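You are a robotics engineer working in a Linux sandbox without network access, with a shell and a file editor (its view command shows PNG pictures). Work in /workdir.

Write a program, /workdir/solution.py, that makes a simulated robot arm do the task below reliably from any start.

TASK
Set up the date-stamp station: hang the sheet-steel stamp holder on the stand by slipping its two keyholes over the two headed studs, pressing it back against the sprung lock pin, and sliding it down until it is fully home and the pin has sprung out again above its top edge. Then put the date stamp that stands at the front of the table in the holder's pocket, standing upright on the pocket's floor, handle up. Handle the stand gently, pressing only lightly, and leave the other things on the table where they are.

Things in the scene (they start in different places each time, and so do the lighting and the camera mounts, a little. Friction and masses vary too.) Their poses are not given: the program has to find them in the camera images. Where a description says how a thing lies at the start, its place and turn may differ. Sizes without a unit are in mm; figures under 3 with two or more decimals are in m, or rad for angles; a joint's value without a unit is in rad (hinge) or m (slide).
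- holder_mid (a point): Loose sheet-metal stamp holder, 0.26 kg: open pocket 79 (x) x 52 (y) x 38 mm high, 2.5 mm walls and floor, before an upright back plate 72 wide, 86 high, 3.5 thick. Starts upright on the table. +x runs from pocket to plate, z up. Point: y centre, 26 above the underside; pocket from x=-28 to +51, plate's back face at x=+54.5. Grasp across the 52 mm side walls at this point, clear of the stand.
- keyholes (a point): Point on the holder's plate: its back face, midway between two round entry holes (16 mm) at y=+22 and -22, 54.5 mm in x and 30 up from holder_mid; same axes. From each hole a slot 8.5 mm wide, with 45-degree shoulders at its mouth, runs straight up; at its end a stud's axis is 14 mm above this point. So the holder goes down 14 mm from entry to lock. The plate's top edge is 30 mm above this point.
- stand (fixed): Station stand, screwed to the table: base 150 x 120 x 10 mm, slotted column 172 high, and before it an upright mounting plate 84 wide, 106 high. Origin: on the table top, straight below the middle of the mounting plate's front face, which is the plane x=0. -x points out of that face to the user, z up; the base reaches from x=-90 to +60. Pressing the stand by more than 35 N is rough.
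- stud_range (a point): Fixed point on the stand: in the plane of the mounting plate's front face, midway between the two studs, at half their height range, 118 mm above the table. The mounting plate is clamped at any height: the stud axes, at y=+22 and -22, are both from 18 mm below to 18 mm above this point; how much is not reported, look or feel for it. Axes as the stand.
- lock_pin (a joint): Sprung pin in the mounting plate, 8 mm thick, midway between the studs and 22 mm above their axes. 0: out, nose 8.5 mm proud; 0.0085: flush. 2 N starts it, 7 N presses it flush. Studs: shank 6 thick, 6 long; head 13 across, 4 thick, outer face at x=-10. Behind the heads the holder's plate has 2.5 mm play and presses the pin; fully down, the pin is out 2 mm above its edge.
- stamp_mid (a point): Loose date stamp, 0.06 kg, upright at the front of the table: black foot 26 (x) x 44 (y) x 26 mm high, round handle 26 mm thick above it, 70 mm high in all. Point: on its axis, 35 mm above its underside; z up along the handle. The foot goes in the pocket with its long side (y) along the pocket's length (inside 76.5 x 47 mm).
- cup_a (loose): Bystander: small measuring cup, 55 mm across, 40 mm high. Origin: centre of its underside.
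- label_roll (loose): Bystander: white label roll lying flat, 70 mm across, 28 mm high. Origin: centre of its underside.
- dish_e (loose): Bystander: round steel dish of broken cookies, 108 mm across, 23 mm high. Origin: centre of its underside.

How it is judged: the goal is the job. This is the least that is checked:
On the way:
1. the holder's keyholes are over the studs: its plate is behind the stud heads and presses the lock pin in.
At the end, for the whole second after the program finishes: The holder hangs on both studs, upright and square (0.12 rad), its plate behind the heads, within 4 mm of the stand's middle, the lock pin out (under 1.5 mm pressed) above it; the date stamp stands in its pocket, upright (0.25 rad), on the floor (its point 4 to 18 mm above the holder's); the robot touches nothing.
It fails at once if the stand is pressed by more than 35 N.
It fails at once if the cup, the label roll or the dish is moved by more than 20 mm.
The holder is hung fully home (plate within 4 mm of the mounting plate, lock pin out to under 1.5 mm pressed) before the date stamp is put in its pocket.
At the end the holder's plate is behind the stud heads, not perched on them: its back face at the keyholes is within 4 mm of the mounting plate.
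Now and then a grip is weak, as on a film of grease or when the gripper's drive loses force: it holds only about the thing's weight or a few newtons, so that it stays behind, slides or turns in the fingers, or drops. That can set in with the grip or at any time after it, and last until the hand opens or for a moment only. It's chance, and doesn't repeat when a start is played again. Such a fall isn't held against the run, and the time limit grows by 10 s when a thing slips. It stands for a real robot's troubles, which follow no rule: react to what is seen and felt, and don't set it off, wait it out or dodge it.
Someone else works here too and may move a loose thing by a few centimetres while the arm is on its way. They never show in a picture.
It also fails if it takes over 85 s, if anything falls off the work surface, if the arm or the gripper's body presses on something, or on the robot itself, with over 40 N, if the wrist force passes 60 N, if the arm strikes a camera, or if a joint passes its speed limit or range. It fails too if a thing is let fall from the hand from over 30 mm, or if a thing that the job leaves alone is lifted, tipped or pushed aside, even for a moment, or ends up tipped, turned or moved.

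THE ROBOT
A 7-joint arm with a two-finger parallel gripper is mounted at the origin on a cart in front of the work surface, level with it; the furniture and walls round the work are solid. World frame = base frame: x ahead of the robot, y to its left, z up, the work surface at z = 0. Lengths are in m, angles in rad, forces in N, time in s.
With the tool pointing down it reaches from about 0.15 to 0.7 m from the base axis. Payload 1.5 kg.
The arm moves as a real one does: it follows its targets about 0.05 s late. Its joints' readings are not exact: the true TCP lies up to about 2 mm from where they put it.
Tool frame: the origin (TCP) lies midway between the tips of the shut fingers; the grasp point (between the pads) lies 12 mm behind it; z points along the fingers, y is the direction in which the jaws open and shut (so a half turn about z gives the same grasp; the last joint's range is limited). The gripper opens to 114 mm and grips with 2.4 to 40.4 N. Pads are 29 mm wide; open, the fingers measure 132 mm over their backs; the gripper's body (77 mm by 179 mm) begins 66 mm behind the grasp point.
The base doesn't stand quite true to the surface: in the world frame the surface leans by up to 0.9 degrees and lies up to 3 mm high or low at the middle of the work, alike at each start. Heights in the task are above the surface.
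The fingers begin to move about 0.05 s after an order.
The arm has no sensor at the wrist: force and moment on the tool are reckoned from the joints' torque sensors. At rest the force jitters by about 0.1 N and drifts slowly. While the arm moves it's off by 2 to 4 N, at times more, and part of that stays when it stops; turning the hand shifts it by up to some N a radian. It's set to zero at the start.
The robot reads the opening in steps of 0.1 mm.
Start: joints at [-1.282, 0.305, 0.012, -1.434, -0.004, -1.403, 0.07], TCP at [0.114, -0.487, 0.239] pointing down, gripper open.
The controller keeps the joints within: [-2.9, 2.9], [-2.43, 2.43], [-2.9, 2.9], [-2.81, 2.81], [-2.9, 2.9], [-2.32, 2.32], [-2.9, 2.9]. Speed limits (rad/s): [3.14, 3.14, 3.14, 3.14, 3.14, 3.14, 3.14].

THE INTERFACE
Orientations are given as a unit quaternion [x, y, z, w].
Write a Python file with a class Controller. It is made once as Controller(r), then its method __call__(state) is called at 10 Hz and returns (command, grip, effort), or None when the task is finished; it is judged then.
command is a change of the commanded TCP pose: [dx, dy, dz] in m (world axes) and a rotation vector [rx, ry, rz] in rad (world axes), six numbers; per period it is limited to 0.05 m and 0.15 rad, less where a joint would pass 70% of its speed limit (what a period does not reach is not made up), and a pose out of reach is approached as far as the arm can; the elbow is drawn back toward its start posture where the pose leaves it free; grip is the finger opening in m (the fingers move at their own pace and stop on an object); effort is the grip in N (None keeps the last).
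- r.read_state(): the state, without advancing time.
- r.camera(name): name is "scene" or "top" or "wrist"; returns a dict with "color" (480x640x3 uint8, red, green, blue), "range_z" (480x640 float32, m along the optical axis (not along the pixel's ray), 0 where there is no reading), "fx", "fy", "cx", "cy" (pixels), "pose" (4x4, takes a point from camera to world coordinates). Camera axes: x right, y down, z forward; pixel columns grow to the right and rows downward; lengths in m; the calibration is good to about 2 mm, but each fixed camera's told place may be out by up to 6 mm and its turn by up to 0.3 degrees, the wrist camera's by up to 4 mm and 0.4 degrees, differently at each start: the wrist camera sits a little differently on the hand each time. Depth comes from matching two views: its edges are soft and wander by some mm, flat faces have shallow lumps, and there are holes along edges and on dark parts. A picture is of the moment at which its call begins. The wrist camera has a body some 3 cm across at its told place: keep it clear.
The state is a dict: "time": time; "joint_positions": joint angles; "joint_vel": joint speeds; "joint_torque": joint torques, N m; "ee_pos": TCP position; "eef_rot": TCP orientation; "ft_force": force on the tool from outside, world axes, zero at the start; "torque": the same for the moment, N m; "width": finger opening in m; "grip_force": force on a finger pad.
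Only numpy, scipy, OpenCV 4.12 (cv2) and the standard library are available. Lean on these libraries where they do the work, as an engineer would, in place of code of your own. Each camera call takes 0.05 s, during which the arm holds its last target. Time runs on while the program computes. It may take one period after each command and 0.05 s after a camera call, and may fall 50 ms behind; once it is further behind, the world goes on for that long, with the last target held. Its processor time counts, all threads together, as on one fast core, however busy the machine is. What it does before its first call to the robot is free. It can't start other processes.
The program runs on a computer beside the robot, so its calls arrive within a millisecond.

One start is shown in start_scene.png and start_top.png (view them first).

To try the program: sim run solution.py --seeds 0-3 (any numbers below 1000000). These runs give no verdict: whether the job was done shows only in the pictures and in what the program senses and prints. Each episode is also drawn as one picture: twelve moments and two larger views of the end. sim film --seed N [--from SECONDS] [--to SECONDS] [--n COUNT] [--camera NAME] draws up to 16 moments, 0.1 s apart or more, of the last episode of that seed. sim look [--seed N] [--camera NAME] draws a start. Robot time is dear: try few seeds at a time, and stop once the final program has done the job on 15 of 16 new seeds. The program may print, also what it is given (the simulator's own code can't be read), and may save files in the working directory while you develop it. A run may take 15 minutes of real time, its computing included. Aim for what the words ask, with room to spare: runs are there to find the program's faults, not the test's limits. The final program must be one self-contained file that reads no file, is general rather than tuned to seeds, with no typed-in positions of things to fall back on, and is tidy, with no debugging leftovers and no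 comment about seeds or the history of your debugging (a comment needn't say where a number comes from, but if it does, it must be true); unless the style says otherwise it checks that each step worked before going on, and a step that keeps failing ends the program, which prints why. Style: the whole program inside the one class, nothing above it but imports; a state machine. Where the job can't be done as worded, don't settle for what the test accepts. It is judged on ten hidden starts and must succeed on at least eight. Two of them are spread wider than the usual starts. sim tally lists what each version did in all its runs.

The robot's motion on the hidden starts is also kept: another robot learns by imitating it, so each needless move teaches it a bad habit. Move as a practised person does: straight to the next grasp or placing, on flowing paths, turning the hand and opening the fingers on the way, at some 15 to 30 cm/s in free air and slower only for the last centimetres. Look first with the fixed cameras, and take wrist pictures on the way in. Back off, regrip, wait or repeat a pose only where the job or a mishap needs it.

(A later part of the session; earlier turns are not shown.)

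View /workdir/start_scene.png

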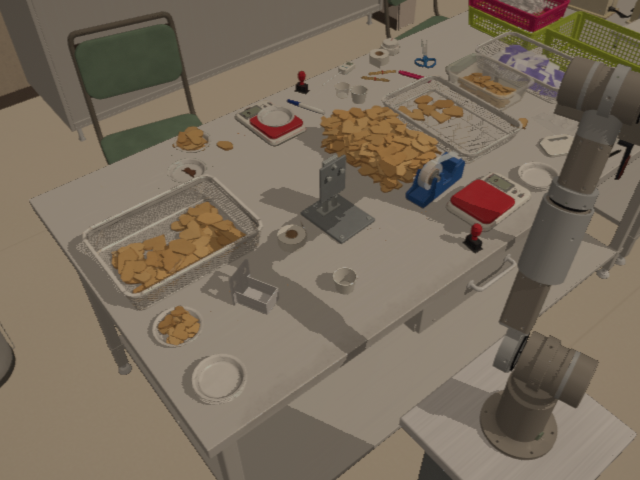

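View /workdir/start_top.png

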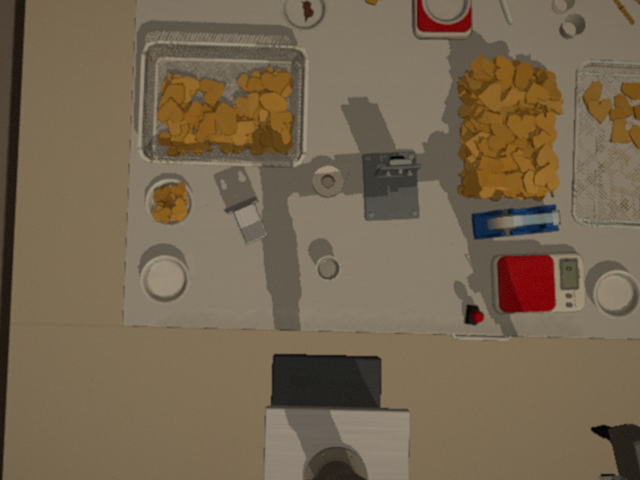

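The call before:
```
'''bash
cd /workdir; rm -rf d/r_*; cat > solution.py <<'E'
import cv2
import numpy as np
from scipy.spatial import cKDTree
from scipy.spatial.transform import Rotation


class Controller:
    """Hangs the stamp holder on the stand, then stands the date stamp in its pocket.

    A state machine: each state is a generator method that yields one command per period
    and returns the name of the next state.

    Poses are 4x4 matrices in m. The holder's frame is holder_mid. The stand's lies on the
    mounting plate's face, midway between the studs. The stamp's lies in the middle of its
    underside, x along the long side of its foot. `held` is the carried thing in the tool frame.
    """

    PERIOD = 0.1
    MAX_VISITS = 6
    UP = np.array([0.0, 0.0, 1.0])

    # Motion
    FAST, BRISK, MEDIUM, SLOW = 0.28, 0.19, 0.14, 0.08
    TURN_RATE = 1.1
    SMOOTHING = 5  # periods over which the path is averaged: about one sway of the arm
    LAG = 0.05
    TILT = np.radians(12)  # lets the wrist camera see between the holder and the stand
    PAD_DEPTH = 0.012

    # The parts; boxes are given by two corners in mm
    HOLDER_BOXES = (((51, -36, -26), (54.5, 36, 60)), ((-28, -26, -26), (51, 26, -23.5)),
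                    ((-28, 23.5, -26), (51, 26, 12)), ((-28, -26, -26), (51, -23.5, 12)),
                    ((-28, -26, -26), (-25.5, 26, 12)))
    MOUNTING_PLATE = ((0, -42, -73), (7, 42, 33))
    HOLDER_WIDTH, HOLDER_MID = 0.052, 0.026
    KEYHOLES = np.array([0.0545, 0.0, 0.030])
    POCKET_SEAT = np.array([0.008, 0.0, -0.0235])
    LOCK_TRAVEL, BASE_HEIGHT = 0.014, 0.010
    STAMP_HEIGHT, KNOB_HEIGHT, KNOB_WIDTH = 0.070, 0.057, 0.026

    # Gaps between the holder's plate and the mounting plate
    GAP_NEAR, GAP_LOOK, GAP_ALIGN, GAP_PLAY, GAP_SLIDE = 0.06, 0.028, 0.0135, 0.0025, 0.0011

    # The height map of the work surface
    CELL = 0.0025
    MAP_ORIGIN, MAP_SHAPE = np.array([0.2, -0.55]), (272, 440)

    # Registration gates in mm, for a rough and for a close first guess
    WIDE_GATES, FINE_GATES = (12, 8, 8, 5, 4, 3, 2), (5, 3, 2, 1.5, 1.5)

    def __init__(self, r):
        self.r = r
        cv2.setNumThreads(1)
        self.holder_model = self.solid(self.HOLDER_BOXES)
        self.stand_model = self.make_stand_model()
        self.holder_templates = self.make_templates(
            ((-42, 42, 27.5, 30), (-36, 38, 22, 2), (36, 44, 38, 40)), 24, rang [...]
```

```text
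2.148051907 (array([ 0.004,  0.004, -0.001, -0.002, -0.001,  0.011]), 0.084, 40.0) [0.447 0.221 0.008] 2.024560167969409 0.0010614322057728165
1.8253487279999998 (array([ 0.004,  0.004, -0.001, -0.002, -0.002,  0.015]), 0.084, 40.0) [0.372 0.261 0.006] -2.8585762245112754e-05 0.0006678212390277619
1.0381392929999995 (array([ 0.004,  0.004, -0.001, -0.001, -0.002,  0.016]), 0.084, 40.0) [0.48  0.278 0.005] 2.6528812680430427 -0.002076986710117048
1.4554075079999995 (array([ 0.004,  0.003, -0.001, -0.001, -0.002,  0.018]), 0.084, 40.0) [0.446 0.249 0.003] 0.06981653574910268 0.0018175223264451472
seed 3: ran (19.45 s, 0.35 s of it while the program computed)
  peaks (forces smoothed over 0.04 s; joint_speed as a share of its limit): {'wrist_N': 8.84, 'joint_speed': 0.57}; upsets: ['stamp_holder was moved 25 mm at 1.4 s']
  printed:
    [  4.1 s] the holder slips: set holder down
     8.10 align  #14 0 k [100.7 -24.9   4.4] rot [ 0.1  0.6 -1.8] F [-2.7 -0.4 -3.7] S [683.8 -18.7 119.6] G [ -0.4  -0.1 -11.8  -0.  -12.   -0.1] pin 0.0
     8.25 align  #15 0 k [ 80.  -14.3   3.9] rot [ 0.1  0.6 -1.4] F [-2.2  0.  -3.1] S [683.8 -18.7 119.6] G [ -0.4  -0.1 -11.8  -0.1 -12.   -0.1] pin 0.0
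     8.40 align  #16 0 k [ 56.4 -10.6   2.2] rot [0.1 0.5 0.6] F [-2.3 -2.5 -2.5] S [677.9 -12.6 120.4] G [ -0.4  -0.1 -11.9  -0.1 -12.   -0.1] pin 0.0
     8.55 align  #17 0 k [43.7 -8.1  0.2] rot [ 0.1 -0.   0.1] F [-2.7  0.3 -2.6] S [678.3 -12.8 121.3] G [ -0.4  -0.2 -11.8  -0.  -12.   -0. ] pin 0.0
     8.70 align  #18 1 k [34.5 -3.9 -0.6] rot [-0.3  0.1  0.3] F [-0.3  0.8 -1.9] S [678.1 -12.5 121.4] G [ -0.4  -0.1 -11.8  -0.1 -12.   -0.1] pin 8.8
     8.95 align  #19 1 k [23.4 -0.4 -0.9] rot [-0.2 -0.2  0.4] F [ 1.5  0.7 -1.9] S [678.2 -12.5 121.5] G [ -0.4  -0.  -11.8  -0.  -12.   -0.1] pin 26.9
     9.30 align  #20 1 k [15.4 -0.1 -0.1] rot [ 0.1 -0.1 -0.1] F [-0.6  1.1 -1.8] S [678.3 -12.4 121.5] G [ -0.4  -0.1 -11.8   0.1 -12.   -0. ] pin 19.0
     9.45 press  #21 1 k [12.4 -0.2 -0.5] rot [-0.  -0.1 -0.1] F [-1.1 -1.2 -0.5] S [678.2 -12.3 121.6] G [ -0.4  -0.1 -11.8  -0.1 -12.   -0.2] pin 16.0
     9.60 press  #22 1 k [ 8.4 -0.4 -0.4] rot [ 0.1 -0.1 -0.2] F [ 0.2 -0.8 -0.1] S [678.2 -12.4 121.6] G [ -0.4  -0.  -11.8  -0.  -12.   -0.1] pin 12.1
     9.75 press  #23 1 k [ 6.2 -0.5 -1.4] rot [-0.   0.1  0.1] F [-2.9 -1.4  0.3] S [678.3 -12.4 121.6] G [ -0.4  -0.  -11.8  -0.1 -11.9  -0.1] pin 9.7
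     9.90 press  #24 1 k [ 3.1 -0.4 -1.4] rot [-0.1  0.1 -0. ] F [-4.9 -1.2  0.5] S [678.3 -12.4 121.6] G [ -0.5  -0.1 -11.8  -0.1 -11.9  -0.1] pin 6.7
    10.05 press  #25 1 k [ 1.7 -0.4 -1.4] rot [ 0.   0.1 -0. ] F [-5.5  0.1  1.1] S [678.3 -12.4 121.6] G [ -0.4  -0.1 -11.8  -0.  -11.9  -0.1] pin 5.3
    10.20 slide  #26 1 k [ 1.2 -0.6 -2.4] rot [ 0.   0.1 -0.1] F [-6.1 -1.1  1.2] S [678.6 -12.4 121.6] G [ -0.4  -0.1 -11.8  -0.  -11.8  -0.1] pin 4.5
    10.35 slide  #27 1 k [ 0.  -1.1 -4.8] rot [-0.1 -0.1  0. ] F [-8.3 -1.7  1.4] S [678.4 -12.4 121.6] G [ -0.5  -0.1 -11.8  -0.1 -11.7  -0.2] pin 3.9
    10.50 slide  #28 1 k [-0.  -1.3 -8.3] rot [-0.1 -0.1 -0. ] F [-8.9 -0.6  3.5] S [678.3 -12.4 121.6] G [ -0.5  -0.1 -11.8  -0.1 -11.7  -0.1] pin 3.9
    10.65 slide  #29 1 k [ -0.1  -1.4 -11.5] rot [-0.1 -0.1 -0.1] F [-6.7 -0.5  0.1] S [678.3 -12.4 121.6] G [ -0.5  -0.1 -11.8  -0.1 -11.8  -0. ] pin 6.3
    10.80 slide  #30 1 k [ -0.1  -1.3 -13.1] rot [-0.1 -0.2 -0.1] F [-5.7 -1.4  1.5] S [678.3 -12.4 121.6] G [ -0.4  -0.1 -11.8  -0.1 -11.8  -0.1] pin 8.0
    10.95 slide  #31 1 k [ -0.1  -1.4 -13.5] rot [-0.  -0.3 -0.1] F [-6.1 -0.5  3.6] S [678.4 -12.4 121.4] G [ -0.4  -0.1 -11.8  -0.  -11.8  -0. ] pin 8.1
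    11.40 releas #32 1 k [  1.9  -1.4 -13.8] rot [-0.  -2.3 -0.1] F [ 0.1 -1.   0.7] S [678.2 -12.3 121.6] G [ -0.4  -0.1 -11.8  -0.  -11.8  -0. ] pin 8.2
    [ 11.4 s] the holder hangs, locked
    16.40 place  #36 1 k [  2.   -1.1 -13.8] rot [-0.1 -2.2  0. ] F [-0.6  4.8 -0.1] S [677.7 -12.2 121.6] G [-12.1   0.   44.   -0.  -12.   -0.1] pin 8.6
    18.05 withdr #37 1 k [  1.9  -1.4 -13.7] rot [ 0.  -2.3 -0.1] F [-0.2 -1.7 -1.4] S [677.7 -12.1 121.6] G [-11.7   0.   44.2  -0.  -12.   -0.1] pin 7.9
    [ 18.1 s] done: the stamp stands in the locked holder
    grasp holder@0.0, carry holder@3.6, find holder@4.1, grasp holder@5.0, carry holder@6.7, align@8.0, press@9.3, slide@10.1, release holder@10.9, grasp stamp@11.6, place stamp@14.3, withdraw@17.2, done@18.1
    /workdir/d/r_17329_1613
seed 5: ran (16.61 s, 0.26 s of it while the program computed)
  peaks (forces smoothed over 0.04 s; joint_speed as a share of its limit): {'wrist_N': 8.24, 'joint_speed': 0.41}
  printed:
     6.71 align  #8 0 k [85.6 35.7 27.8] rot [-0.1  0.5 -1.3] F [-2.3 -0.5 -2.8] S [681.1 -86.5 117. ] G [  1.1   0.   -9.6   0.2 -12.3  -0.3] pin 0.0
     6.86 align  #9 0 k [72.1 23.1 25.5] rot [-0.2  0.4 -0.2] F [-4.2 -0.7 -1.2] S [681.1 -86.5 117. ] G [  1.1  -0.   -9.6   0.2 -12.2  -0.3] pin 0.0
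     7.01 align  #10 0 k [53.3  3.7  9.4] rot [-0.3  0.2 -0.1] F [-4.6 -1.4 -1.3] S [674.9 -82.1 128.8] G [  1.1   0.1  -9.6   0.2 -12.2  -0.3] pin 0.0
     7.16 align  #11 0 k [42.8 -3.4  4. ] rot [-0.2  0.1  0.1] F [-3.1 -2.2 -2.2] S [675.1 -82.1 129.5] G [  1.1  -0.   -9.6   0.2 -12.3  -0.3] pin 0.0
     7.31 align  #12 0 k [35.  -2.7  0.3] rot [0.  0.1 0. ] F [-2.5  0.2 -1.8] S [675.1 -82.1 130.2] G [  1.1  -0.   -9.6   0.2 -12.2  -0.2] pin 0.0
     7.46 align  #13 1 k [30.8 -2.7 -1.3] rot [-0.2  0.   0.1] F [-1.6  0.4 -1.1] S [675.2 -81.8 129.2] G [  1.1   0.   -9.6   0.2 -12.3  -0.4] pin 8.4
     7.61 align  #14 1 k [27.3 -2.9 -1.9] rot [-0.1 -0.  -0.1] F [-2.3  0.1 -1.6] S [675.3 -81.8 129.3] G [  1.1  -0.   -9.6   0.2 -12.2  -0.3] pin 8.3
     7.96 align  #15 1 k [17.9  0.2  0.2] rot [-0.1 -0.3 -0.1] F [-2.1  0.9 -1.5] S [675.3 -81.7 129.4] G [  1.1  -0.   -9.6   0.2 -12.2  -0.4] pin 21.8
     8.21 press  #16 1 k [11.7  0.  -0.2] rot [-0.1 -0.1 -0.1] F [ 0.3 -1.9 -0.9] S [675.3 -81.8 129.4] G [  1.1  -0.   -9.6   0.2 -12.3  -0.3] pin 15.6
     8.36 press  #17 1 k [ 8.2 -0.7 -0.3] rot [-0.1 -0.2 -0.1] F [ 1.5 -2.1 -0.1] S [675.3 -81.7 129.4] G [  1.1   0.   -9.6   0.2 -12.1  -0.4] pin 11.9
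     8.51 press  #18 1 k [ 5.8 -0.9 -1.1] rot [-0.2 -0.1  0.3] F [-2.4 -1.6  0.7] S [675.2 -81.6 129.4] G [  1.1   0.   -9.6   0.2 -12.   -0.3] pin 9.6
     8.66 press  #19 1 k [ 2.9 -0.8 -1. ] rot [-0.2 -0.1  0. ] F [-4.4 -0.9  1.1] S [675.3 -81.7 129.4] G [  1.   -0.   -9.6   0.1 -11.9  -0.3] pin 6.7
     8.81 press  #20 1 k [ 1.5 -0.8 -1. ] rot [-0.2 -0.1  0.1] F [-5.6 -2.1  1.2] S [675.3 -81.7 129.4] G [  1.1   0.1  -9.6   0.2 -11.9  -0.4] pin 5.5
     8.96 slide  #21 1 k [ 1.1 -0.8 -2. ] rot [-0.3 -0.2 -0. ] F [-6.  -2.3  1.7] S [675.6 -81.7 129.4] G [  1.1   0.   -9.6   0.1 -11.8  -0.4] pin 4.8
     9.11 slide  #22 1 k [-0.1 -1.  -4.3] rot [-0.2 -0.3  0. ] F [-6.4 -0.3  2.6] S [675.3 -81.7 129.4] G [  1.1  -0.   -9.6   0.2 -11.7  -0.3] pin 4.1
     9.26 slide  #23 1 k [-0.2 -1.1 -8.2] rot [-0.1 -0.2 -0. ] F [-4.8 -1.5  0.3] S [675.3 -81.7 129.4] G [  1.    0.   -9.5   0.3 -11.8  -0.3] pin 3.7
     9.41 slide  #24 1 k [ -0.2  -1.  -11.3] rot [-0.2 -0.3  0. ] F [-5.1 -2.2  1. ] S [675.3 -81.6 129.4] G [  1.1   0.   -9.6   0.1 -11.9  -0.3] pin 5.0
     9.56 slide  #25 1 k [ -0.2  -0.7 -13.1] rot [-0.2 -0.2  0.1] F [-5.4 -2.3  1.7] S [675.3 -81.6 129.4] G [  1.1  -0.   -9.6   0.2 -12.   -0.4] pin 8.2
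     9.71 slide  #26 1 k [ -0.2  -0.8 -13.8] rot [-0.2 -0.3 -0. ] F [-4.5 -1.4  4.4] S [675.3 -81.6 129.4] G [  1.1   0.   -9.6   0.2 -12.   -0.3] pin 8.1
    10.16 releas #27 1 k [  1.8  -0.8 -13.8] rot [ 0.  -2.3  0.1] F [ 1.4 -0.4 -0.1] S [675.2 -81.6 129.4] G [  1.1   0.   -9.6   0.2 -12.   -0.3] pin 8.2
    [ 10.2 s] the holder hangs, locked
    13.56 place  #31 1 k [  1.9  -1.  -13.8] rot [ 0.1 -2.1 -0.1] F [-1.3  0.2 -0.9] S [675.1 -81.5 129.6] G [-12.7   0.   44.4   0.  -12.   -0. ] pin 8.3
    15.21 withdr #32 1 k [  1.9  -0.7 -13.8] rot [ 0.1 -2.2  0.2] F [-1.3 -0.6  0. ] S [675.1 -81.6 129.6] G [-12.2   0.   44.6   0.  -12.   -0. ] pin 7.6
    [ 15.2 s] done: the stamp stands in the locked holder
    grasp holder@0.0, carry holder@4.7, align@6.6, press@8.1, slide@8.8, release holder@9.7, grasp stamp@10.3, place stamp@12.4, withdraw@14.4, done@15.2
    /workdir/d/r_17317_1616
seed 6: ran (17.01 s, 0.36 s of it while the program computed)
  peaks (forces smoothed over 0.04 s; joint_speed as a share of its limit): {'wrist_N': 8.26, 'joint_speed': 0.35}
  printed:
     5.98 align  #8 0 k [78.7 38.2  5.9] rot [0.2 0.2 1.4] F [-1.2 -1.3 -2.3] S [608.5  14.7 121.6] G [  2.5  -0.2  -9.9   0.5 -12.2  -0.8] pin 0.0
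     6.13 align  #9 0 k [66.8 24.9  5.2] rot [0.2 0.2 1.3] F [-0.4  1.7 -1.4] S [608.5  14.7 121.6] G [  2.5  -0.2  -9.9   0.5 -12.2  -0.9] pin 0.0
     6.28 align  #10 0 k [48.6  2.1  4.4] rot [-0.1 -0.3  0.8] F [-1.5  0.9 -2.3] S [602.5  18.9 120.6] G [  2.5  -0.2  -9.9   0.5 -12.2  -0.9] pin 0.0
     6.43 align  #11 0 k [38.6 -1.5  2.3] rot [ 0.  -0.3  0.5] F [-1.1 -0.8 -1.6] S [602.5  18.6 121.4] G [  2.5  -0.1  -9.9   0.5 -12.2  -0.9] pin 0.0
     6.58 align  #12 1 k [32.1  0.5  1.3] rot [-0.2 -0.3  0.7] F [ 0.8  0.8 -2.4] S [602.5  18.8 121.4] G [  2.5  -0.2  -9.9   0.5 -12.2  -0.8] pin 8.2
     6.83 align  #13 1 k [21.8 -1.1  0.3] rot [-0.1 -0.3  0.1] F [ 0.9  0.5 -2.8] S [602.5  18.6 121.6] G [  2.5  -0.2  -9.9   0.5 -12.2  -0.8] pin 25.5
     7.18 align  #14 1 k [14.8  1.7 -0. ] rot [-0.  -0.4  0.2] F [ 1.  -0.8 -0.9] S [602.5  18.6 121.7] G [  2.5  -0.2  -9.9   0.4 -12.2  -0.9] pin 18.3
     7.53 align  #15 1 k [13.2  0.7  0. ] rot [-0.  -0.2  0.2] F [ 1.  -0.2 -1.6] S [602.5  18.8 121.7] G [  2.5  -0.2  -9.8   0.5 -12.2  -0.9] pin 16.9
     7.68 press  #16 1 k [11.4  0.5 -0.2] rot [ 0.  -0.1  0.1] F [-1.1  1.6 -0.6] S [602.5  18.7 121.7] G [  2.5  -0.2  -9.8   0.5 -12.2  -0.8] pin 15.1
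     7.83 press  #17 1 k [ 8.2  0.2 -0.4] rot [-0.  -0.2  0.1] F [-2.6  2.2 -0.4] S [602.5  18.7 121.7] G [  2.5  -0.2  -9.9   0.4 -12.   -0.9] pin 11.9
     7.98 press  #18 1 k [ 5.3  0.1 -1.1] rot [-0.1 -0.2  0. ] F [-4.6  0.8  0.4] S [602.5  18.7 121.7] G [  2.5  -0.2  -9.8   0.4 -11.8  -0.8] pin 9.1
     8.13 press  #19 1 k [ 2.6  0.1 -1.1] rot [-0.1 -0.3  0.1] F [-7.6 -0.7 -0.2] S [602.5  18.7 121.8] G [  2.4  -0.1  -9.9   0.4 -11.7  -0.9] pin 6.2
     8.28 press  #20 1 k [ 1.5  0.2 -1. ] rot [-0.1 -0.3  0.1] F [-6.8  0.6  0.1] S [602.5  18.7 121.8] G [  2.5  -0.2  -9.9   0.4 -11.6  -0.9] pin 5.2
     8.43 slide  #21 1 k [ 1.1  0.  -2. ] rot [-0.1 -0.4  0.1] F [-7.2  1.6  1.8] S [602.8  18.6 121.8] G [  2.5  -0.2  -9.9   0.4 -11.5  -0.9] pin 4.8
     8.58 slide  #22 1 k [ 0.   0.2 -4.5] rot [-0.2 -0.5  0.1] F [-9.1  0.7  3.3] S [602.6  18.7 121.8] G [  2.5  -0.2  -9.9   0.3 -11.4  -0.9] pin 4.2
     8.73 slide  #23 1 k [-0.2  0.4 -8.5] rot [-0.2 -0.4  0.2] F [-8.4  1.1  4.5] S [602.5  18.7 121.8] G [  2.4  -0.2  -9.8   0.4 -11.6  -0.9] pin 4.1
     8.88 slide  #24 1 k [ -0.2   0.4 -11.4] rot [-0.2 -0.4  0.1] F [-7.4 -0.4  2.1] S [602.5  18.8 121.8] G [  2.4  -0.2  -9.8   0.3 -11.6  -0.8] pin 4.2
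     9.03 slide  #25 1 k [ -0.2   0.3 -13.2] rot [-0.1 -0.4  0.1] F [-6.   1.6  1.4] S [602.5  18.8 121.8] G [  2.5  -0.1  -9.8   0.4 -11.7  -0.8] pin 8.2
     9.18 slide  #26 1 k [ -0.2   0.3 -14. ] rot [-0.  -0.4  0.1] F [-6.8  0.1  2.2] S [602.6  18.8 121.8] G [  2.4  -0.2  -9.8   0.5 -11.8  -0.8] pin 8.2
     9.63 releas #27 1 k [  1.9   0.4 -14. ] rot [-0.1 -2.5  0.1] F [0.8 0.6 0.9] S [602.5  18.7 121.8] G [  2.4  -0.2  -9.8   0.5 -11.8  -0.8] pin 8.3
    [  9.6 s] the holder hangs, locked
    13.93 place  #31 1 k [  2.    0.3 -14.1] rot [-0.  -2.1  0. ] F [-1.4  0.1 -0.2] S [602.   18.9 121.5] G [-12.    0.   43.8  -0.  -12.    0.1] pin 8.5
    15.58 withdr #32 1 k [  2.1   0.3 -13.9] rot [-0.  -2.5 -0. ] F [ 0.7 -1.3 -0.4] S [602.   18.9 121.6] G [-11.4   0.   43.9  -0.  -12.    0.1] pin 8.0
    [ 15.6 s] done: the stamp stands in the locked holder
    grasp holder@0.0, carry holder@4.6, align@5.8, press@7.5, slide@8.3, release holder@9.2, grasp stamp@9.8, place stamp@12.2, withdraw@14.8, done@15.6
    /workdir/d/r_17315_1615
seed 7: ran (17.66 s, 0.41 s of it while the program computed)
  peaks (forces smoothed over 0.04 s; joint_speed as a share of its limit): {'wrist_N': 9.54, 'joint_speed': 0.47}
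  printed:
     5.21 align  #8 0 k [ 96.4 -12.1   5.5] rot [0.2 0.5 6.9] F [-3.  -3.  -3.8] S [710.6 -41.7 119.4] G [  2.5  -0.2  -9.8   0.1 -12.1   0. ] pin 0.0
     5.36 align  #9 0 k [77.1 -5.4  5.1] rot [0.2 0.4 4. ] F [-4.2 -3.3 -3.9] S [710.6 -41.7 119.4] G [  2.5  -0.1  -9.8   0.1 -12.2   0. ] pin 0.0
     5.51 align  #10 0 k [52.4 -1.3  7. ] rot [ 0.2 -0.2  3.8] F [-4.2 -3.  -3.1] S [702.7 -38.5 116. ] G [  2.4  -0.2  -9.8   0.  -12.2   0. ] pin 0.0
     5.66 align  #11 0 k [40.1 -0.6  5. ] rot [ 0.1 -0.5  2.1] F [-2.7 -4.3 -1.8] S [703.  -37.8 116.8] G [  2.5  -0.2  -9.8   0.1 -12.2   0. ] pin 0.0
     5.81 align  #12 1 k [31.9 -0.3  2.7] rot [ 0.3 -0.5  1.5] F [-0.6 -2.  -3.8] S [703.  -37.2 117.2] G [  2.5  -0.2  -9.8   0.1 -12.2  -0. ] pin 8.7
     6.06 align  #13 1 k [21.5 -4.6  0.5] rot [ 0.1 -0.3  0.3] F [-1.  -2.4 -3.1] S [703.  -37.2 117.4] G [  2.5  -0.2  -9.8   0.1 -12.2   0. ] pin 25.2
     6.41 align  #14 1 k [14.8  2.3  0. ] rot [ 0.1 -0.3  0.4] F [-0.8 -3.2 -1.8] S [703.  -37.4 117.5] G [  2.5  -0.1  -9.8   0.1 -12.1  -0.1] pin 18.4
     6.76 align  #15 1 k [13.  -0.5  0. ] rot [-0.1 -0.3  0.2] F [ 0.2 -2.4 -3.1] S [703.  -37.3 117.5] G [  2.4  -0.2  -9.8   0.1 -12.2  -0. ] pin 16.6
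     7.11 align  #16 1 k [13.1 -1.2  0.1] rot [-0.  -0.1 -0.1] F [ 0.5 -3.5 -2.2] S [703.  -37.3 117.5] G [  2.5  -0.1  -9.8   0.1 -12.2  -0.1] pin 16.7
     7.36 press  #17 1 k [11.5  0.6 -0.1] rot [-0.  -0.  -0.1] F [-0.7  0.3 -1. ] S [703.  -37.3 117.6] G [  2.5  -0.2  -9.8   0.1 -12.2  -0. ] pin 15.2
     7.51 press  #18 1 k [ 8.2  1.3 -0.3] rot [ 0.  -0.  -0.1] F [-3.5  0.   0.2] S [702.9 -37.3 117.6] G [  2.5  -0.2  -9.8   0.1 -12.1   0. ] pin 11.8
     7.66 press  #19 1 k [ 5.6  1.5 -1.2] rot [-0.   0.2 -0.3] F [-4.1 -0.3  0.1] S [702.9 -37.3 117.6] G [  2.4  -0.2  -9.8   0.1 -12.   -0. ] pin 9.2
     7.81 press  #20 1 k [ 2.6  1.5 -1.3] rot [ 0.1  0.1 -0.1] F [-5.4  0.7  0.6] S [702.9 -37.3 117.7] G [  2.4  -0.2  -9.8   0.2 -11.9   0. ] pin 6.2
     7.96 press  #21 1 k [ 1.4  1.6 -1.3] rot [0.  0.1 0.1] F [-6.9 -0.3 -0. ] S [703.  -37.4 117.6] G [  2.4  -0.2  -9.8   0.1 -11.9  -0.1] pin 4.9
     8.11 slide  #22 1 k [ 1.   1.4 -2. ] rot [-0.   0.1  0.2] F [-8.4 -0.7  0.6] S [703.4 -37.4 117.6] G [  2.5  -0.1  -9.8   0.1 -11.9  -0. ] pin 4.3
     8.26 slide  #23 1 k [ 0.1  1.5 -4.4] rot [ 0.  -0.1  0. ] F [-10.1  -2.    0.9] S [703.1 -37.4 117.6] G [  2.4  -0.2  -9.8   0.  -11.7  -0.1] pin 4.0
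     8.41 slide  #24 1 k [ 0.   1.5 -8.7] rot [ 0.1  0.1 -0. ] F [-8.4 -0.4 -0.4] S [703.  -37.4 117.7] G [  2.4  -0.1  -9.8   0.1 -11.9  -0.1] pin 3.7
     8.56 slide  #25 1 k [ -0.    1.4 -11.5] rot [ 0.1 -0.1 -0. ] F [-7.4 -1.5  2.1] S [703.  -37.3 117.7] G [  2.4  -0.1  -9.8   0.1 -11.8  -0.1] pin 6.1
     8.71 slide  #26 1 k [ -0.1   1.4 -12.9] rot [ 0.1 -0.2  0. ] F [-7.8 -0.9  0.9] S [703.1 -37.2 117.7] G [  2.5  -0.2  -9.8   0.1 -11.8  -0.1] pin 8.1
     8.86 slide  #27 1 k [ -0.1   1.1 -13.7] rot [ 0.1 -0.2 -0.1] F [-6.3 -0.1 -0.1] S [703.  -37.3 117.7] G [  2.4  -0.1  -9.8   0.1 -11.8   0. ] pin 8.1
     9.31 releas #28 1 k [  2.    1.2 -14. ] rot [ 0.  -2.5 -0.1] F [ 0.1 -0.6 -0.7] S [702.9 -37.2 117.6] G [  2.4  -0.1  -9.8   0.1 -11.8   0. ] pin 8.3
    [  9.3 s] the holder hangs, locked
    14.66 place  #33 1 k [  2.    1.3 -14. ] rot [-0.  -2.4  0.1] F [-0.2  1.4 -0.3] S [702.3 -37.1 117.4] G [-11.9   0.   43.6   0.  -12.    0. ] pin 8.6
    16.31 withdr #34 1 k [  2.    1.2 -14. ] rot [-0.  -2.5 -0.2] F [ 0.5 -0.1 -0.2] S [702.4 -37.3 117.5] G [-11.5   0.   43.7   0.  -12.    0. ] pin 7.8
    [ 16.3 s] done: the stamp stands in the locked holder
    grasp holder@0.0, carry holder@3.8, align@5.1, press@7.3, slide@8.0, release holder@8.9, grasp stamp@9.5, place stamp@12.6, withdraw@15.5, done@16.3
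    /workdir/d/r_17328_1618
seed 3 drawn, picture: /workdir/pics/film_17_3.png
seed 5 drawn, picture: /workdir/pics/film_17_5.png
seed 6 drawn, picture: /workdir/pics/film_17_6.png
seed 7 drawn, picture: /workdir/pics/film_17_7.png
4 run
```

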